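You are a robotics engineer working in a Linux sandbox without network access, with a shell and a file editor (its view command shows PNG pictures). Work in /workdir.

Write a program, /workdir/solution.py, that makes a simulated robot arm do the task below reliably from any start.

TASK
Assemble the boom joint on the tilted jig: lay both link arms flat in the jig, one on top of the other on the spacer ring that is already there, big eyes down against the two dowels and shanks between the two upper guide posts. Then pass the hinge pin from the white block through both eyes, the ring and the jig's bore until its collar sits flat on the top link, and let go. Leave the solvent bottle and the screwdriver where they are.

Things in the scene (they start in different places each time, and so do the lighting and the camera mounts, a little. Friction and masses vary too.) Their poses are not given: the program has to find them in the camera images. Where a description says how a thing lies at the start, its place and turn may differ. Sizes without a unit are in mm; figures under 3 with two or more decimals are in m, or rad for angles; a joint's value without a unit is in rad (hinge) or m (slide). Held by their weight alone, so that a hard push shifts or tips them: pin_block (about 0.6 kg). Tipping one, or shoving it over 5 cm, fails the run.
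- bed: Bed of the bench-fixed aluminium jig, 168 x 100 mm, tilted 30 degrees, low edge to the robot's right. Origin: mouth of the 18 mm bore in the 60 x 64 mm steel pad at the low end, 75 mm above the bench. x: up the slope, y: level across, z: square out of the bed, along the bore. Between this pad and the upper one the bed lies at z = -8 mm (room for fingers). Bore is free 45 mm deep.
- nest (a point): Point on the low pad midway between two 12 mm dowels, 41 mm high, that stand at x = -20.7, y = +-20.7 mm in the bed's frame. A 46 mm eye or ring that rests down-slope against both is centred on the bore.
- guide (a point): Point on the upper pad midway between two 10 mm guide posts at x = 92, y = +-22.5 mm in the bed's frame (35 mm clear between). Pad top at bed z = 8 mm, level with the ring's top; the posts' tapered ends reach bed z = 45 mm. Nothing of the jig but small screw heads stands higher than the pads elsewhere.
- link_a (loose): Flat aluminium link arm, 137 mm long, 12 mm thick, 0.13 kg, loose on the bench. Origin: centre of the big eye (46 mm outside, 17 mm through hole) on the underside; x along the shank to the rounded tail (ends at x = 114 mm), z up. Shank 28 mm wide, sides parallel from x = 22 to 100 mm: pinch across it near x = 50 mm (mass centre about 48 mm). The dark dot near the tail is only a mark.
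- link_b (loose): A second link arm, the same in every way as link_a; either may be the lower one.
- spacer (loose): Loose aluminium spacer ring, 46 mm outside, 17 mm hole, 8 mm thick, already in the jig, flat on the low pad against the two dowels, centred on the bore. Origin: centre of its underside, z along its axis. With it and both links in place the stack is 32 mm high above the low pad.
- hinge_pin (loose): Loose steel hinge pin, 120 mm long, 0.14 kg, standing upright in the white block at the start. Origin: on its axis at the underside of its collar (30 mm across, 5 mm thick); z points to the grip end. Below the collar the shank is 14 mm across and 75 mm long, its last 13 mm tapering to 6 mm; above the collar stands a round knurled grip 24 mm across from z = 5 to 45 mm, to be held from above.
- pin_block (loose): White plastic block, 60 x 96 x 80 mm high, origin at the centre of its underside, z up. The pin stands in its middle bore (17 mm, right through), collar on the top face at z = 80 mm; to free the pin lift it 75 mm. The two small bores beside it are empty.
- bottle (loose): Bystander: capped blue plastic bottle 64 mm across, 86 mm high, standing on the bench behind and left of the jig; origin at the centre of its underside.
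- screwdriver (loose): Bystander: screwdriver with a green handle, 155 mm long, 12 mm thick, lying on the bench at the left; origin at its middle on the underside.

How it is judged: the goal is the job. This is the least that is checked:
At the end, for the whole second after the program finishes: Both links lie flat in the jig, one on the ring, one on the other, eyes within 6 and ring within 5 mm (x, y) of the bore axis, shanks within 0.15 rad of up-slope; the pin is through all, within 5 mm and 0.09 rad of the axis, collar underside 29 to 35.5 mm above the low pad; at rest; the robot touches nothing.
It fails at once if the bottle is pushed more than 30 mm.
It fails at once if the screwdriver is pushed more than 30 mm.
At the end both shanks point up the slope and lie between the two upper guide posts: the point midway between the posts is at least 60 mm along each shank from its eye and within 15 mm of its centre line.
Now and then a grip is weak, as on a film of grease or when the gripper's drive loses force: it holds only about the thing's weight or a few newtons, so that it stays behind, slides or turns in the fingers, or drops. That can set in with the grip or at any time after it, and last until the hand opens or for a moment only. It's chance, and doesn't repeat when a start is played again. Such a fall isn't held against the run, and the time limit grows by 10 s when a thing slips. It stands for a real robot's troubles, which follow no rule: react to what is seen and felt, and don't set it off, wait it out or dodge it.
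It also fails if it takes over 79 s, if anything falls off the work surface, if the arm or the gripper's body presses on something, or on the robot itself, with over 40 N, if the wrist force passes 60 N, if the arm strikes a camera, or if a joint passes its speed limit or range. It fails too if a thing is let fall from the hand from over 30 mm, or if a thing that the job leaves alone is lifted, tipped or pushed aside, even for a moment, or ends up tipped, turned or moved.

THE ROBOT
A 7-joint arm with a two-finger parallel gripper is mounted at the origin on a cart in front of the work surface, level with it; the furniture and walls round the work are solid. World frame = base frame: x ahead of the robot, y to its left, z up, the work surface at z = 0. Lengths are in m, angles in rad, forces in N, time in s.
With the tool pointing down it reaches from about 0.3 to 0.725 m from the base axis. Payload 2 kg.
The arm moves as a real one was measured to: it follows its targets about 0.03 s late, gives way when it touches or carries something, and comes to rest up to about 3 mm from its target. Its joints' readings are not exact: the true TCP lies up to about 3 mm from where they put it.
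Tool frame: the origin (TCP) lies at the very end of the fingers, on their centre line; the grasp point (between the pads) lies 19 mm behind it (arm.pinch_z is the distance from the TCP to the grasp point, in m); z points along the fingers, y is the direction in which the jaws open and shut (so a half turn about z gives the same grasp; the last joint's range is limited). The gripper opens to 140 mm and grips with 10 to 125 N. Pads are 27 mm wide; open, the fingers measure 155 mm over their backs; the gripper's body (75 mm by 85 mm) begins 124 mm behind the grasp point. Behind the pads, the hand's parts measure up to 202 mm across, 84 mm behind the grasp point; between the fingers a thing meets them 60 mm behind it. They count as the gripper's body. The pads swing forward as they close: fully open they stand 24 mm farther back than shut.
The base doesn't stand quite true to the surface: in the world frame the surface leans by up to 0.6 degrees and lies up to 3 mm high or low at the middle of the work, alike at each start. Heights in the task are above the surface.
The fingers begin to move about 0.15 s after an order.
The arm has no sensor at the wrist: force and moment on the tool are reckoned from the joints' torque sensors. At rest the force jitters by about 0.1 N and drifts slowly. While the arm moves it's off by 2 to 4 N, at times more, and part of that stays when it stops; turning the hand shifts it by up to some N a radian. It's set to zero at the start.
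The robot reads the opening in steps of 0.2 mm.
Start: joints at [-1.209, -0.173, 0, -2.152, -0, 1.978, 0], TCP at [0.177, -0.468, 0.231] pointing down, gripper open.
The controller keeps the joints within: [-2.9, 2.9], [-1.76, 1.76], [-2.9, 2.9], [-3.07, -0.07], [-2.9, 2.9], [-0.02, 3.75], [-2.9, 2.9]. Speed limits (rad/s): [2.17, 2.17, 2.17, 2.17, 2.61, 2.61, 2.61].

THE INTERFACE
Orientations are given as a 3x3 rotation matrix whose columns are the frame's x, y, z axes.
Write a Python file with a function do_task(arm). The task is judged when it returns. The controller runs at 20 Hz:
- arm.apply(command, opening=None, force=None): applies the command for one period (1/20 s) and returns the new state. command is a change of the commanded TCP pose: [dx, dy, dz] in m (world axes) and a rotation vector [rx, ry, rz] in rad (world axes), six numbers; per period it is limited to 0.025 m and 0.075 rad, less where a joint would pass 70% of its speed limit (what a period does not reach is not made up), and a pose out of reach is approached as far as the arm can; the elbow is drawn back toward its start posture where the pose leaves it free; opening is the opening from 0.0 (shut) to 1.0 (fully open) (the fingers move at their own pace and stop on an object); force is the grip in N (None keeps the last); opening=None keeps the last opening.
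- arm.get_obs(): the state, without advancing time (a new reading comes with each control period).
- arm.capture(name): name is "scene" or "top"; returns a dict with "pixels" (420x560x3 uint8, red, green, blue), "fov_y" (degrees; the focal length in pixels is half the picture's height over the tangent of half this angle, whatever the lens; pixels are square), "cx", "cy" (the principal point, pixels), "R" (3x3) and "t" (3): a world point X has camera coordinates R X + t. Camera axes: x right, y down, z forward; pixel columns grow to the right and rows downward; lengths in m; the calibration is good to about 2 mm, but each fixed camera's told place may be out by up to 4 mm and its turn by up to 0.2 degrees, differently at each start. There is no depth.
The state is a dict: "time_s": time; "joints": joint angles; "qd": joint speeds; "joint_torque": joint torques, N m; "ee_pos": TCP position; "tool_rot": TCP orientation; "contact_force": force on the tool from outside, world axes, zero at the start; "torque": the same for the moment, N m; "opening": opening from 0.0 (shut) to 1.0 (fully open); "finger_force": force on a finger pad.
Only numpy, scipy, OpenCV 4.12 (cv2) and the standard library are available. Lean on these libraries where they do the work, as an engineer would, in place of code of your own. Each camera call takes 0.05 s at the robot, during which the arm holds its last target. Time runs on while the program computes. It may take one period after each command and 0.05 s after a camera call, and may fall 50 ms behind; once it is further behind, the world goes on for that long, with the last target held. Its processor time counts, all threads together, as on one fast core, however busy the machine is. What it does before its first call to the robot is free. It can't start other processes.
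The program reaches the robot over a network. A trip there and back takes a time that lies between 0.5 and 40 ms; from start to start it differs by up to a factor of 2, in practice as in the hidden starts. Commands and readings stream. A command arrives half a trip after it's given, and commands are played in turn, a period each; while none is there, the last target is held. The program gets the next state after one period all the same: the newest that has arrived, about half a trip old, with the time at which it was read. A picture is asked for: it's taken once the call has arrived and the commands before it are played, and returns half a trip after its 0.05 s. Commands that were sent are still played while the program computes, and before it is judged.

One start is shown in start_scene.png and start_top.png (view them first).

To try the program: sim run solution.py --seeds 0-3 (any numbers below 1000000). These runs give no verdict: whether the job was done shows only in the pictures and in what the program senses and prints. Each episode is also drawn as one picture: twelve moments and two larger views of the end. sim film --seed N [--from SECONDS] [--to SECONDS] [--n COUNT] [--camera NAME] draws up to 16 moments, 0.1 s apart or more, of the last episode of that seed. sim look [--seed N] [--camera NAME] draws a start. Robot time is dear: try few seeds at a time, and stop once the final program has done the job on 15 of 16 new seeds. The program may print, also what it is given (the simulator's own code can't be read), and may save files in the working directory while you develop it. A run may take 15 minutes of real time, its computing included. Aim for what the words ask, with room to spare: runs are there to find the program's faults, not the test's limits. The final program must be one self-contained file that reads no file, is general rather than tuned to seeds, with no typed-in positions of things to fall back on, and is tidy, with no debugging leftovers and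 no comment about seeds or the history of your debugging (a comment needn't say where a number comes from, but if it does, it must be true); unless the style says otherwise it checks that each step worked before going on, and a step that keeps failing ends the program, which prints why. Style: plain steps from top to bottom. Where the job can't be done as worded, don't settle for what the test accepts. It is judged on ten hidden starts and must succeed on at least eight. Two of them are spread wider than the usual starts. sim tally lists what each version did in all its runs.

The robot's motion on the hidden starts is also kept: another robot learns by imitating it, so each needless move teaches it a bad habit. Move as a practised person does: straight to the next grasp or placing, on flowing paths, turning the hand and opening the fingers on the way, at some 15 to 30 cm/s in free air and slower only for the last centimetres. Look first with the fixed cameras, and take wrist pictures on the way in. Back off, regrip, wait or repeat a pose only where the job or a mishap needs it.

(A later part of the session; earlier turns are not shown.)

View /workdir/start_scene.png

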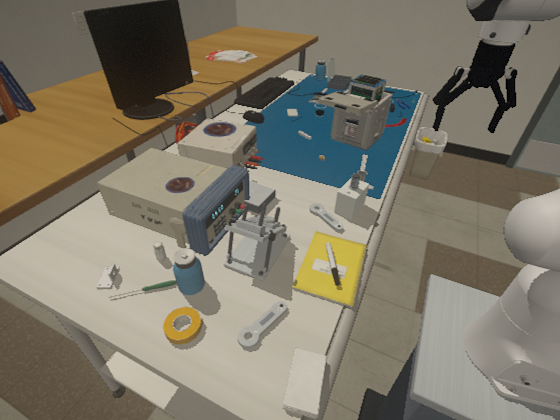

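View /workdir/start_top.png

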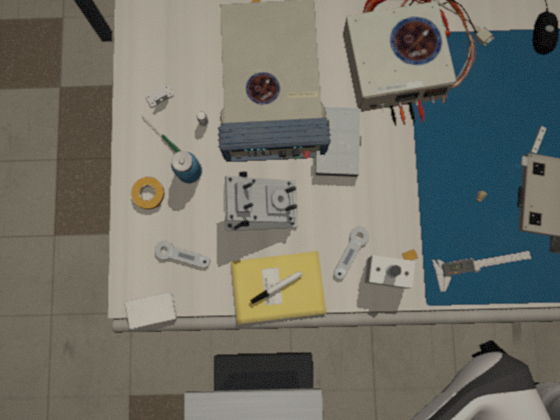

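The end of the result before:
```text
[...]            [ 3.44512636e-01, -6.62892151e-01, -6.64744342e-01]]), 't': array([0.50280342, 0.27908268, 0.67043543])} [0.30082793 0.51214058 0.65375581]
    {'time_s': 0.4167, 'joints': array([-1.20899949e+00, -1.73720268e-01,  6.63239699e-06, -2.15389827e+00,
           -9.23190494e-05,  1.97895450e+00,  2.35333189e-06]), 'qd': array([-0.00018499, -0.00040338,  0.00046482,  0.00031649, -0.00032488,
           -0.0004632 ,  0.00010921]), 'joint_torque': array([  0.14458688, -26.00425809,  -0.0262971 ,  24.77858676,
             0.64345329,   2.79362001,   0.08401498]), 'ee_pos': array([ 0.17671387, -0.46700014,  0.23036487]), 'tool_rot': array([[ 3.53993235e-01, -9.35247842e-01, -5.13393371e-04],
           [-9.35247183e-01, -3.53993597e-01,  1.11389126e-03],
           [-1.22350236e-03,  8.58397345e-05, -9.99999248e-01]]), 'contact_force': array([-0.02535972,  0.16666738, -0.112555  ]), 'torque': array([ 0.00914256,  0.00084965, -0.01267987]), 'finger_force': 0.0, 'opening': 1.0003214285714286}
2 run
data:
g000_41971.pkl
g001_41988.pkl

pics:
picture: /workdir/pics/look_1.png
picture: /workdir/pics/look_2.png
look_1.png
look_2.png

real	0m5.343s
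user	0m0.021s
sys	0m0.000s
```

```bash
cd /workdir; cat > dev/grab.py <<'E'
import numpy as np, pickle, glob, time
def do_task(arm):
    d={}
    for n in ("top","scene"):
        d[n]=[arm.capture(n) for _ in range(3)]
    d['obs']=arm.get_obs()
    k='%05d'%(abs(d['top'][0]['t'][0])*1e9%100000)
    pickle.dump(d,open('/workdir/data/g%s.pkl'%k,'wb'))
    print(k)
E
rm data/*; sim run dev/grab.py --seeds 0-15 | grep -v peaks | paste - - - | tee data/index.txt
cat > dev/common.py <<'E'
import pickle,re,numpy as np,cv2
def load(s):
    for l in open('/workdir/data/index.txt'):
        m=re.match(r'seed (\d+):.*printed:\s+(\d+)',l)
        if m and int(m[1])==s: return pickle.load(open('/workdir/data/g%s.pkl'%m[2],'rb'))
def save(n,im): cv2.imwrite('/workdir/pics/'+n+'.png',np.ascontiguousarray(im[...,::-1]) if im.ndim==3 else im)
E
cd dev; python3 -c "
from common import *
for cam in ('top','scene'):
  ims=[load(s)[cam][0]['pixels'] for s in range(12)]
  save('m_'+cam,np.vstack([np.hstack(ims[i*3:i*3+3]) for i in range(4)]))
d=load(0)
print(np.std(d['top'][0]['pixels'].astype(float)-d['top'][1]['pixels']))
save('z1',cv2.resize(d['top'][0]['pixels'][130:340,130:440],None,fx=5,fy=5,interpolation=cv2.INTER_CUBIC))
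save('z2',cv2.resize(d['scene'][0]['pixels'][140:370,150:400],None,fx=5,fy=5,interpolation=cv2.INTER_CUBIC))
"
```

View /workdir/pics/m_top.png

View /workdir/pics/m_scene.png

View /workdir/pics/z1.png

View /workdir/pics/z2.png

```text
seed 0: ran (1.67 s)	  printed:	    12664
seed 1: ran (1.72 s)	  printed:	    86189
seed 2: ran (1.7 s)	  printed:	    83870
seed 3: ran (1.68 s)	  printed:	    78005
seed 4: ran (1.68 s)	  printed:	    04114
seed 5: ran (1.68 s)	  printed:	    65071
seed 6: ran (1.68 s)	  printed:	    87097
seed 7: ran (1.73 s)	  printed:	    44619
seed 8: ran (1.69 s)	  printed:	    07702
seed 9: ran (1.72 s)	  printed:	    12272
seed 10: ran (1.73 s)	  printed:	    13032
seed 11: ran (1.7 s)	  printed:	    76189
seed 12: ran (1.72 s)	  printed:	    19851
seed 13: ran (1.71 s)	  printed:	    71340
seed 14: ran (1.72 s)	  printed:	    44815
seed 15: ran (1.71 s)	  printed:	    64979
16 run		
3.167477127524136
```

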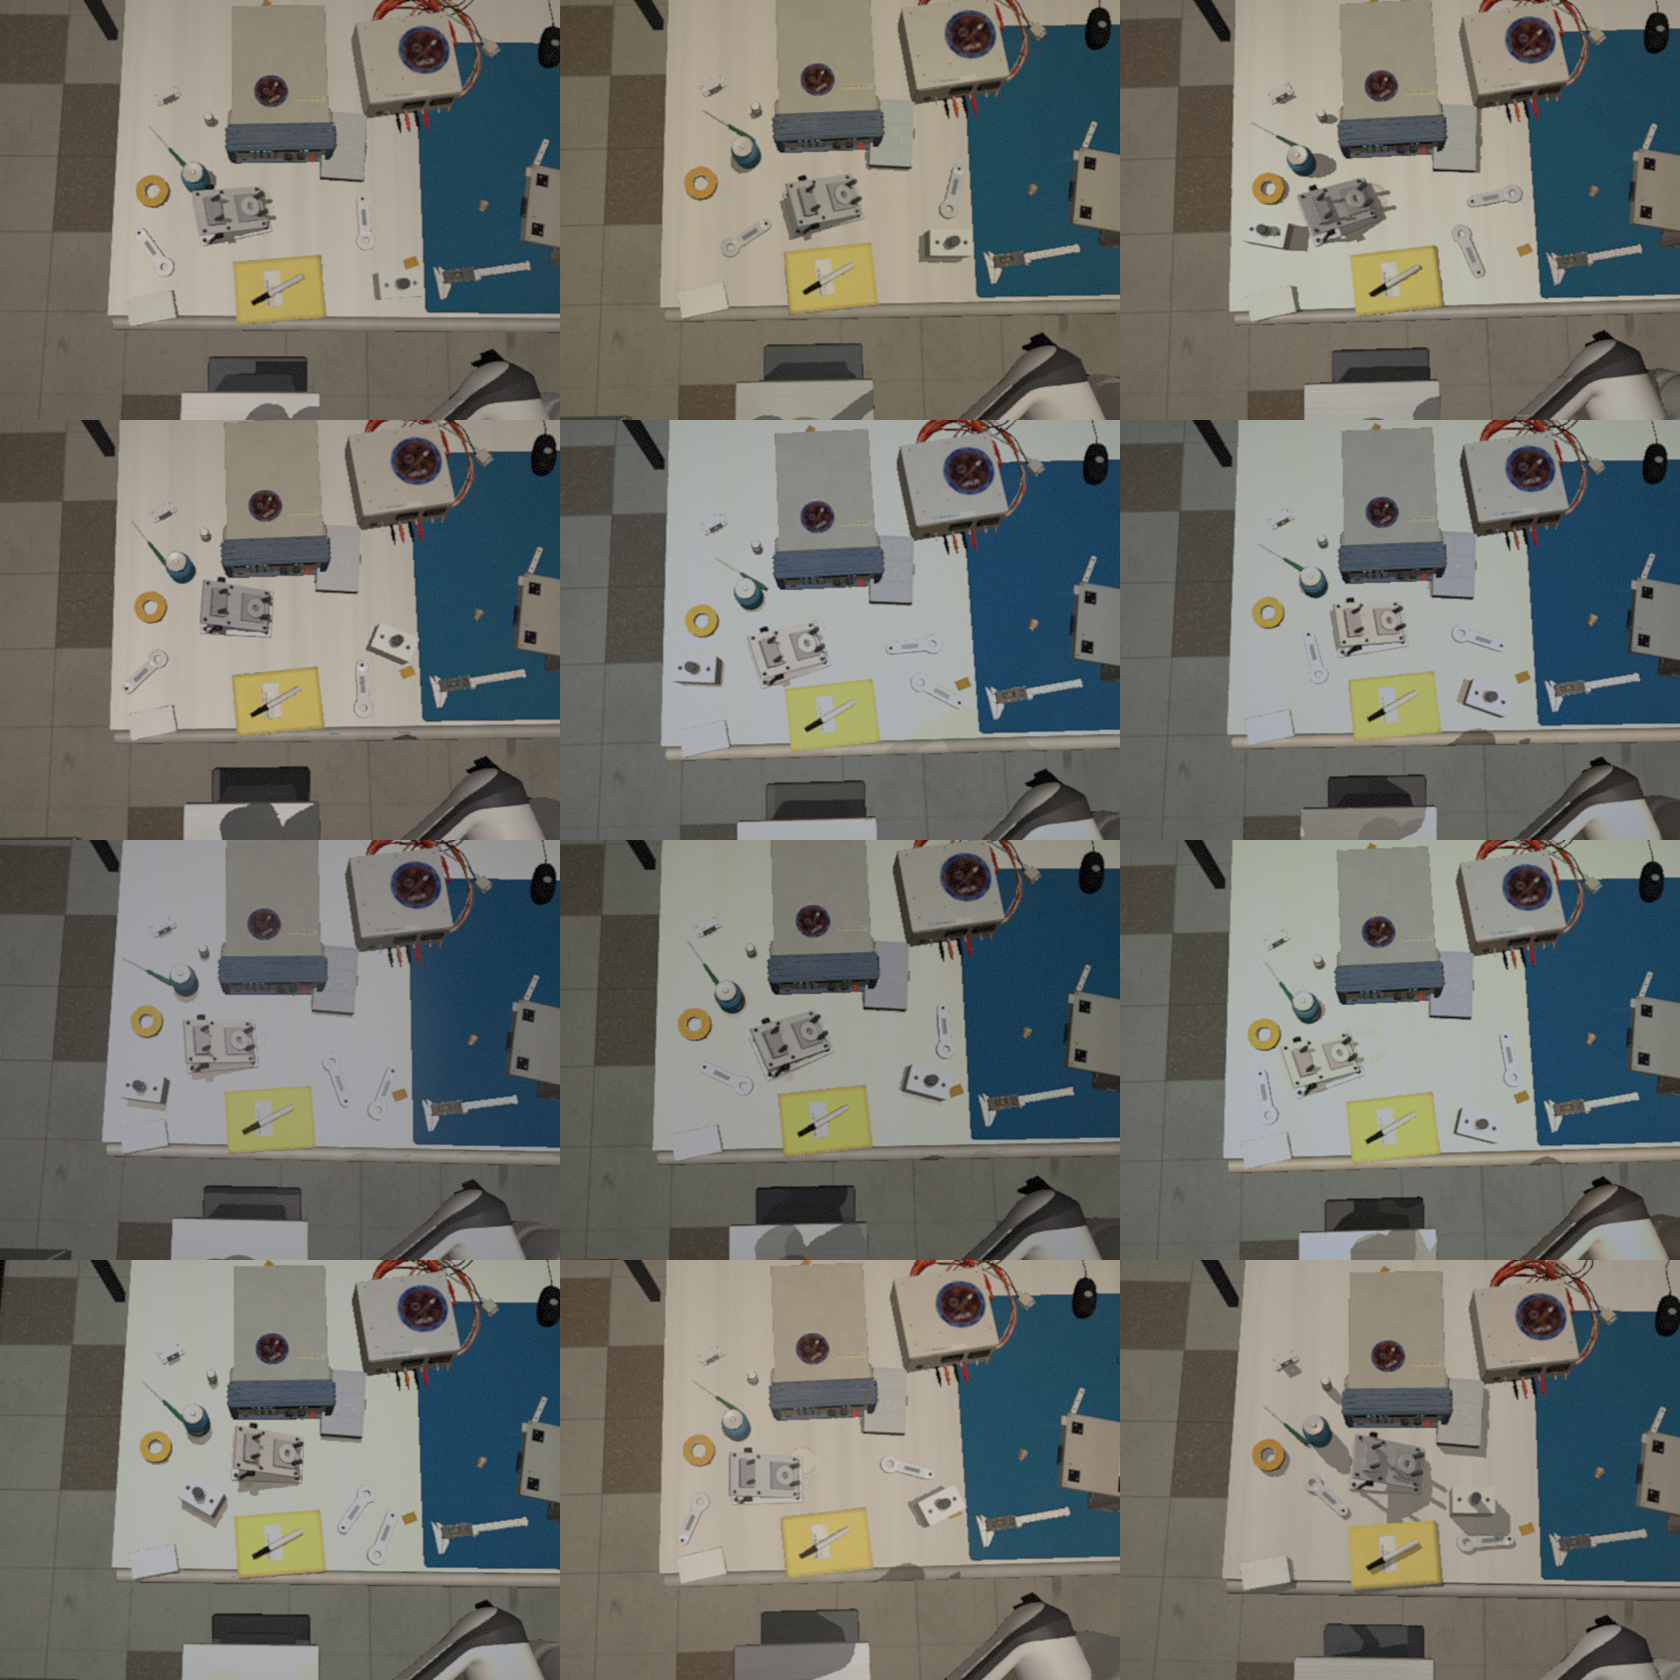

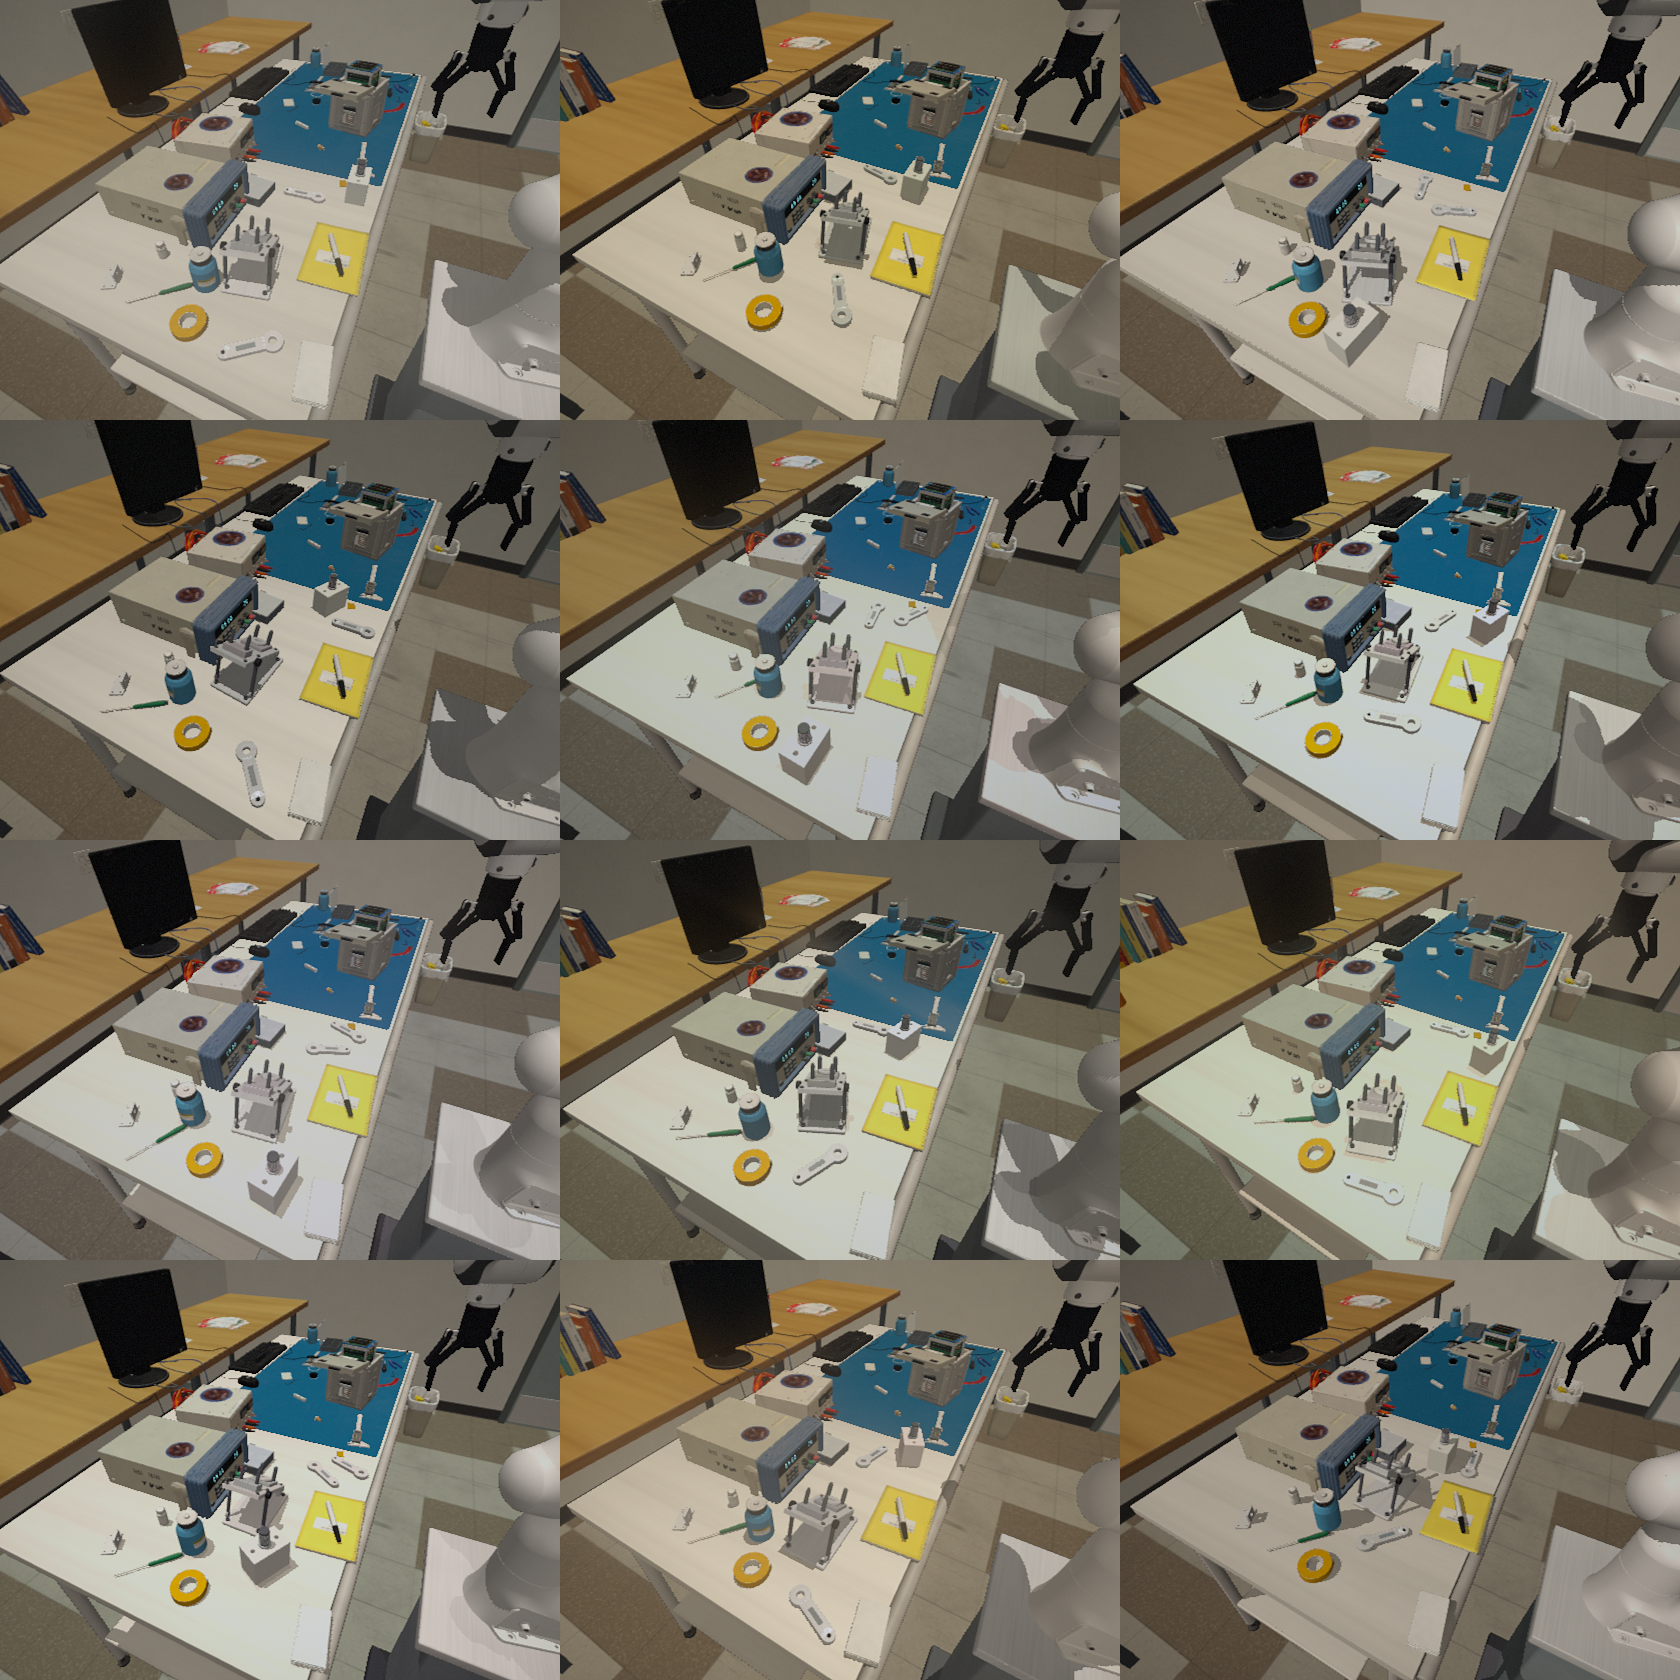

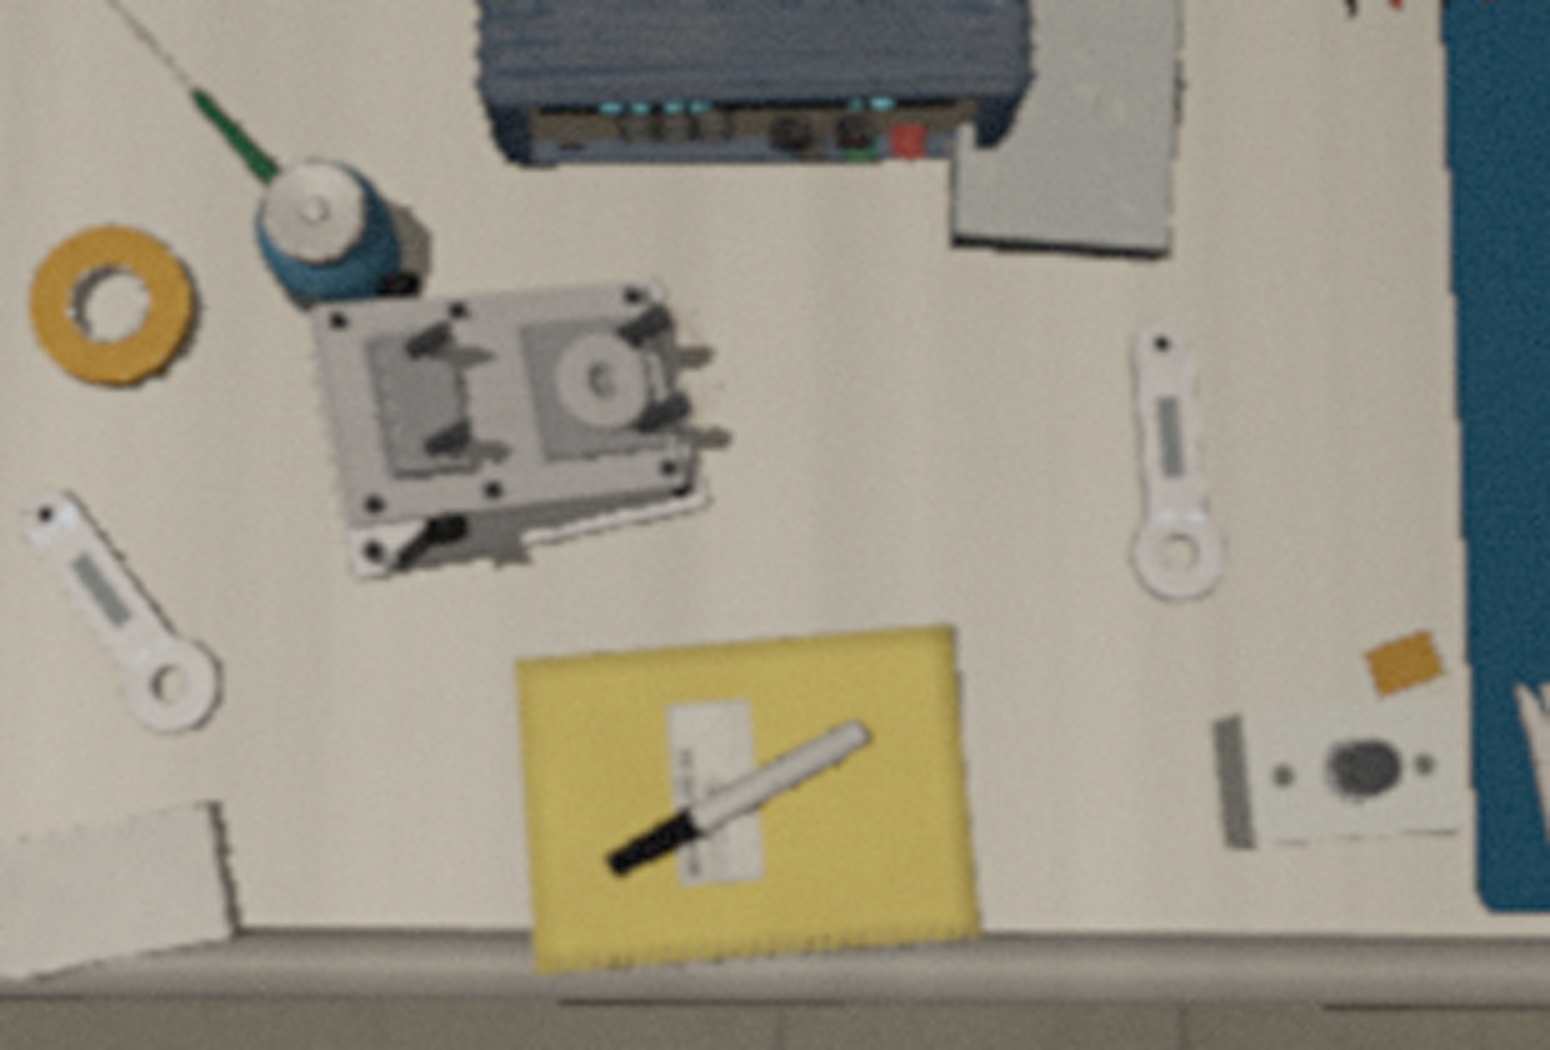

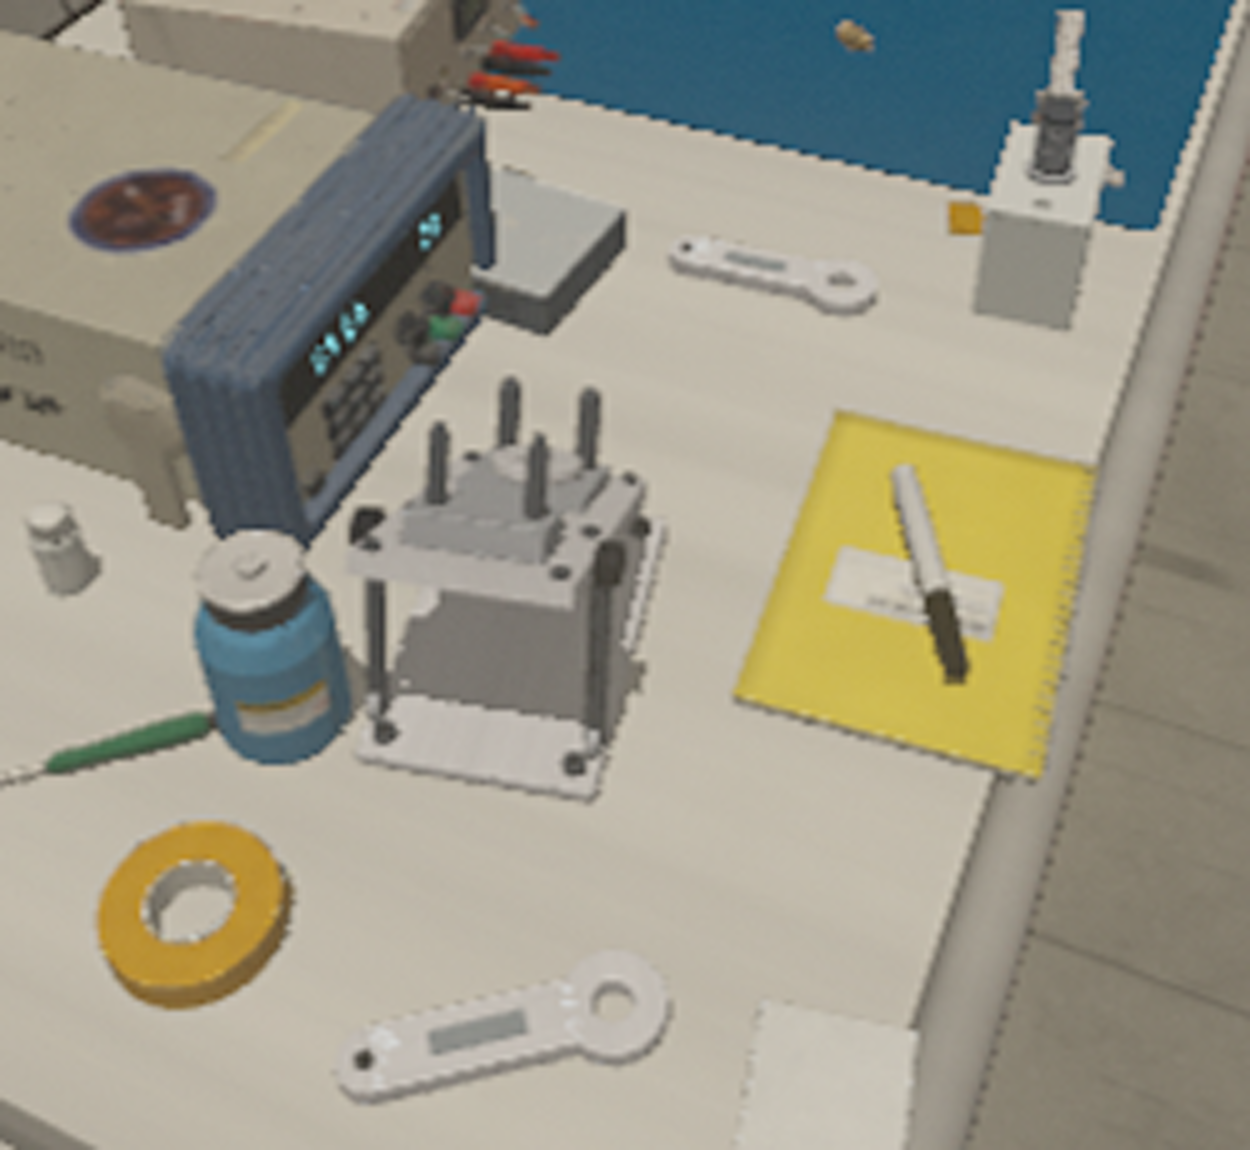

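```bash
cd /workdir/dev; cat > z.py <<'E'
from common import *
ims=[]
for s in range(16):
    d=load(s)['top']
    im=np.mean([c['pixels'] for c in d],0).astype(np.uint8)
    c=d[0];f=210/np.tan(np.radians(c['fov_y']/2))
    p=c['R']@np.array([.52,.08,.1])+c['t'];u=int(f*p[0]/p[2]+c['cx']);v=int(f*p[1]/p[2]+c['cy'])
    ims.append(cv2.resize(im[v-50:v+50,u-60:u+60],None,fx=4,fy=4,interpolation=cv2.INTER_CUBIC))
save('z1',np.vstack([np.hstack(ims[i*4:i*4+4]) for i in range(4)]))
ims=[]
for s in range(16):
    d=load(s)['scene']
    im=np.mean([c['pixels'] for c in d],0).astype(np.uint8)
    c=d[0];f=210/np.tan(np.radians(c['fov_y']/2))
    p=c['R']@np.array([.52,.08,.08])+c['t'];u=int(f*p[0]/p[2]+c['cx']);v=int(f*p[1]/p[2]+c['cy'])
    ims.append(cv2.resize(im[v-50:v+50,u-60:u+60],None,fx=4,fy=4,interpolation=cv2.INTER_CUBIC))
save('z2',np.vstack([np.hstack(ims[i*4:i*4+4]) for i in range(4)]))
E
python3 z.py
```

View /workdir/pics/z1.png

View /workdir/pics/z2.png

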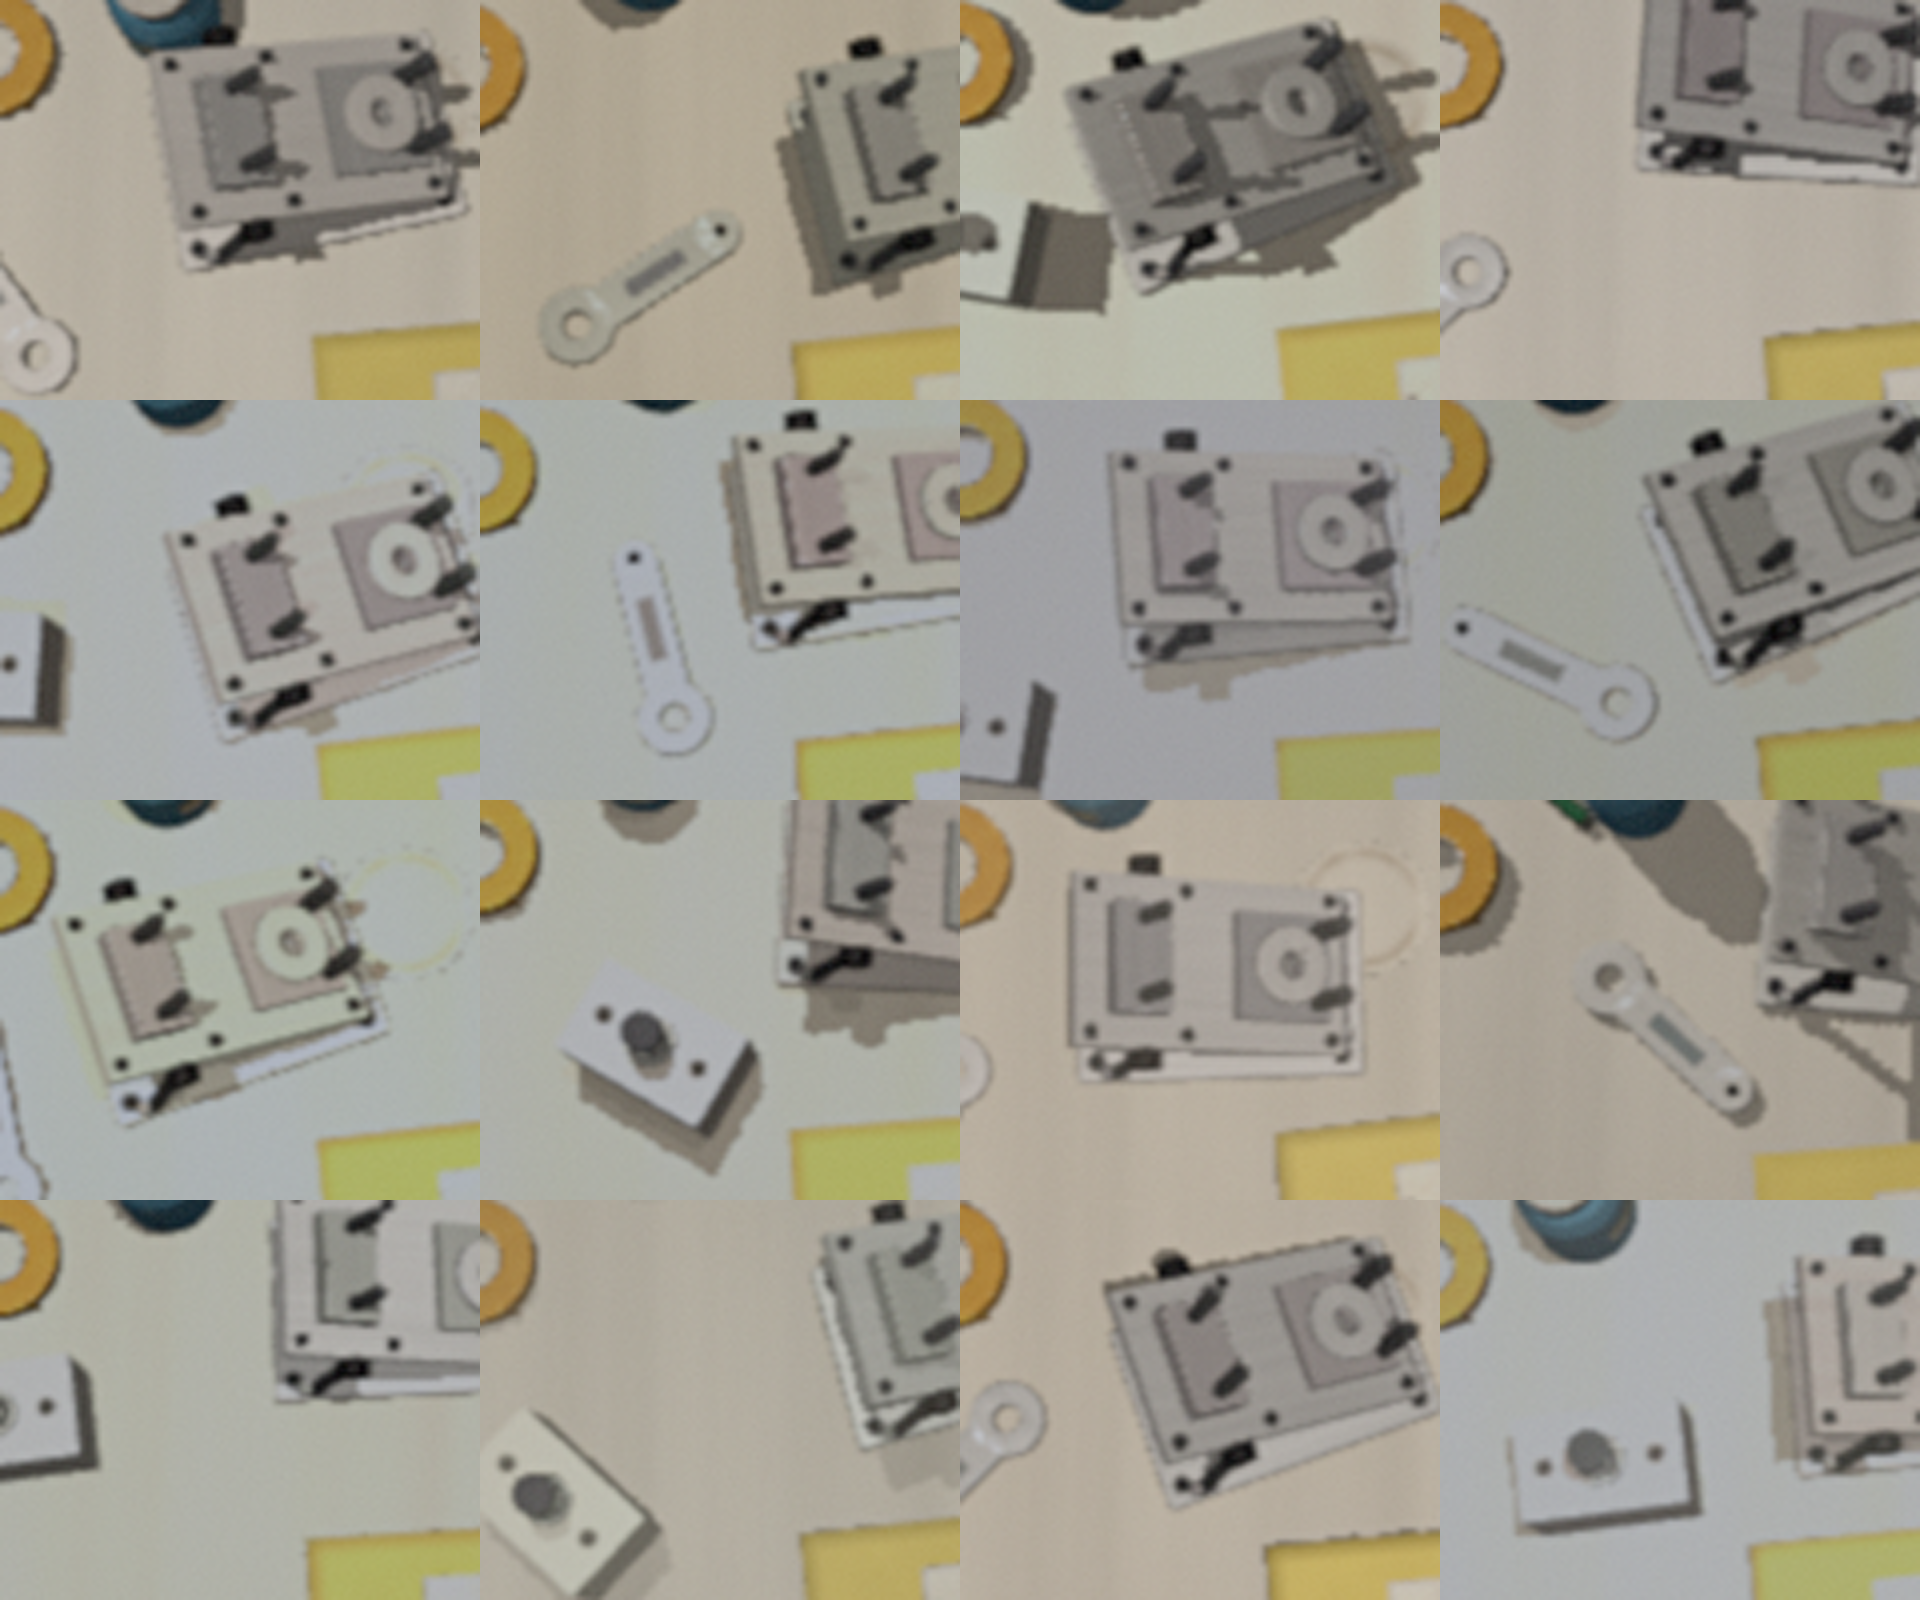

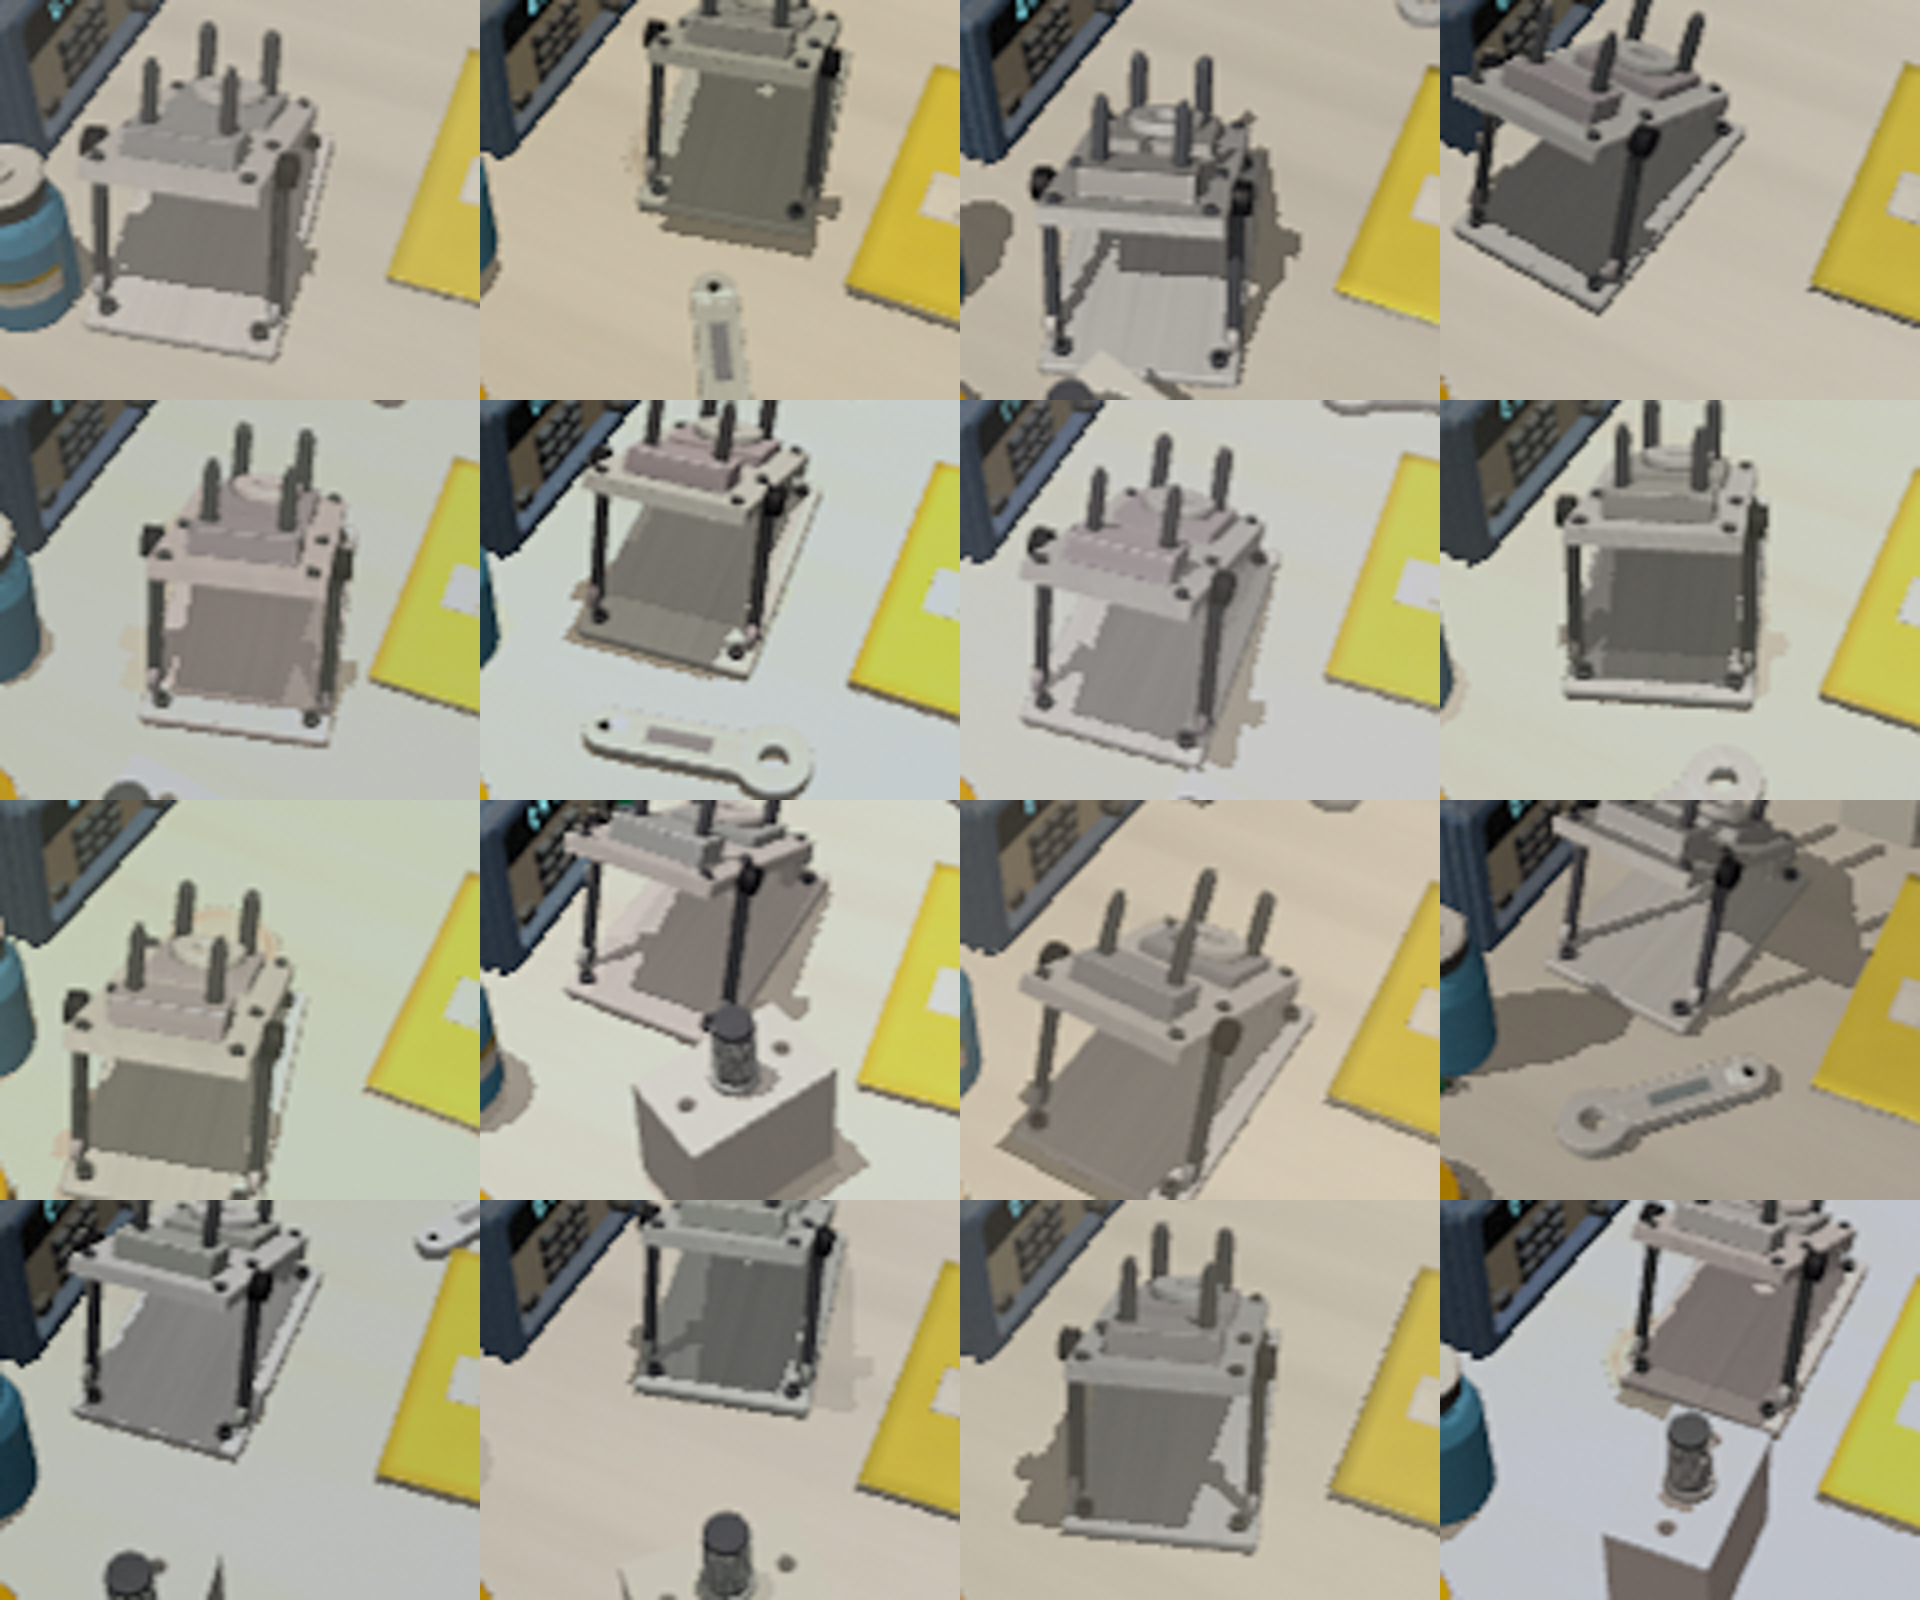

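```bash
cd /workdir/dev; cat > r.py <<'E'
from common import *
from scipy.spatial.transform import Rotation as Ro
def K(c): return 210/np.tan(np.radians(c['fov_y']/2))
def proj(c,X):
    p=X@c['R'].T+c['t'];return p[...,:2]/p[...,2:]*K(c)+[c['cx'],c['cy']]
def back(c,uv,p0,n):
    o=-c['R'].T@c['t'];d=c['R'].T@np.r_[(uv[0]-c['cx'])/K(c),(uv[1]-c['cy'])/K(c),1]
    return o+d*((p0-o)@n)/(d@n)
def rect(d,R,p,xr,yr,z,sc=4):
    c=d[0];im=np.mean([c['pixels'] for c in d],0).astype(np.uint8)
    x,y=np.meshgrid(np.arange(*xr,1/sc),-np.arange(*yr,1/sc))
    uv=proj(c,np.stack([x,y,0*x+z],-1)/1000@R.T+p).astype(np.float32)
    o=cv2.remap(im,uv,None,cv2.INTER_CUBIC)
    for a in range(-60,140,20):
        for b in range(-60,61,20): cv2.circle(o,(int((a-xr[0])*sc),int((-b-yr[0])*sc)),1,(255,0,0),-1)
    return o
def off(s,cam,z):
    c=load(s)[cam][0];u,v=proj(c,np.array([.52,.08,z]));return np.array([int(u)-60,int(v)-50])-np.array([s%4*120,s//4*100])-.375
Z=np.array([0,0,1.])
c=load(10)['top'][0];o=off(10,'top',.1)
ring=back(c,np.array([1292,965])/4+o,Z*.082,Z)
a=back(c,np.array([1090,957])/4+o,Z*.128,Z)
yaw=np.arctan2(*(a-ring)[1::-1]);R=Ro.from_euler('ZY',[yaw,-np.pi/6]).as_matrix();p=ring-.008*R[:,2]
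print(p,yaw)
for uv in [(1090,884),(1186,890),(1329,901),(1090,1031),(1188,1034),(1331,1041)]:
    print((back(c,np.array(uv)/4+o,p-.007*R[:,2],R[:,2])-p)@R*1000)
ims=[rect(load(10)['top'],R,p,(-50,140),(-60,60),-7)]
c=load(1)['scene'][0];o=off(1,'scene',.08)
# link of seed 0 in the scene camera
c=load(0)['scene'][0]
e=back(c,np.array([612,1000])/5+[150,140]-.4,Z*.012,Z);t=back(c,np.array([363,1060])/5+[150,140]-.4,Z*.012,Z)
R=Ro.from_euler('Z',np.arctan2(*(t-e)[1::-1])).as_matrix();print(e,np.linalg.norm(t-e))
ims.append(rect(load(0)['scene'],R,e,(-50,140),(-60,60),0))
ims.append(rect(load(0)['top'],R,e,(-50,140),(-60,60),0))
c=load(9)['scene'][0];o=off(9,'scene',.08)
e=back(c,np.array([686,1105])/4+o,Z*.08,Z);t=back(c,np.array([781,1048])/4+o,Z*.08,Z)
R=Ro.from_euler('Z',np.arctan2(*(t-e)[1::-1])).as_matrix();print(e,np.linalg.norm(t-e))
ims.append(rect(load(9)['scene'],R,(e+t)/2,(-70,120),(-60,60),0))
save('z1',np.vstack([np.hstack(ims[:2]),np.hstack(ims[2:])]))
E
python3 r.py
```

View /workdir/pics/z1.png

```text
[0.54267612 0.03457842 0.0750718 ] 1.5662486810200398
[119.26639704 -41.75320347  -7.        ]
[ 60.37655382 -42.65421957  -7.        ]
[-32.51494242 -42.81684695  -7.        ]
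[118.83680732  42.04150098  -7.        ]
[59.33644713 41.27017196 -7.        ]
[-32.63913149  41.6446629   -7.        ]
[0.43429781 0.2091134  0.012     ] 0.10193619002001951
[0.50658549 0.15338072 0.08      ] 0.06386026578620164
```

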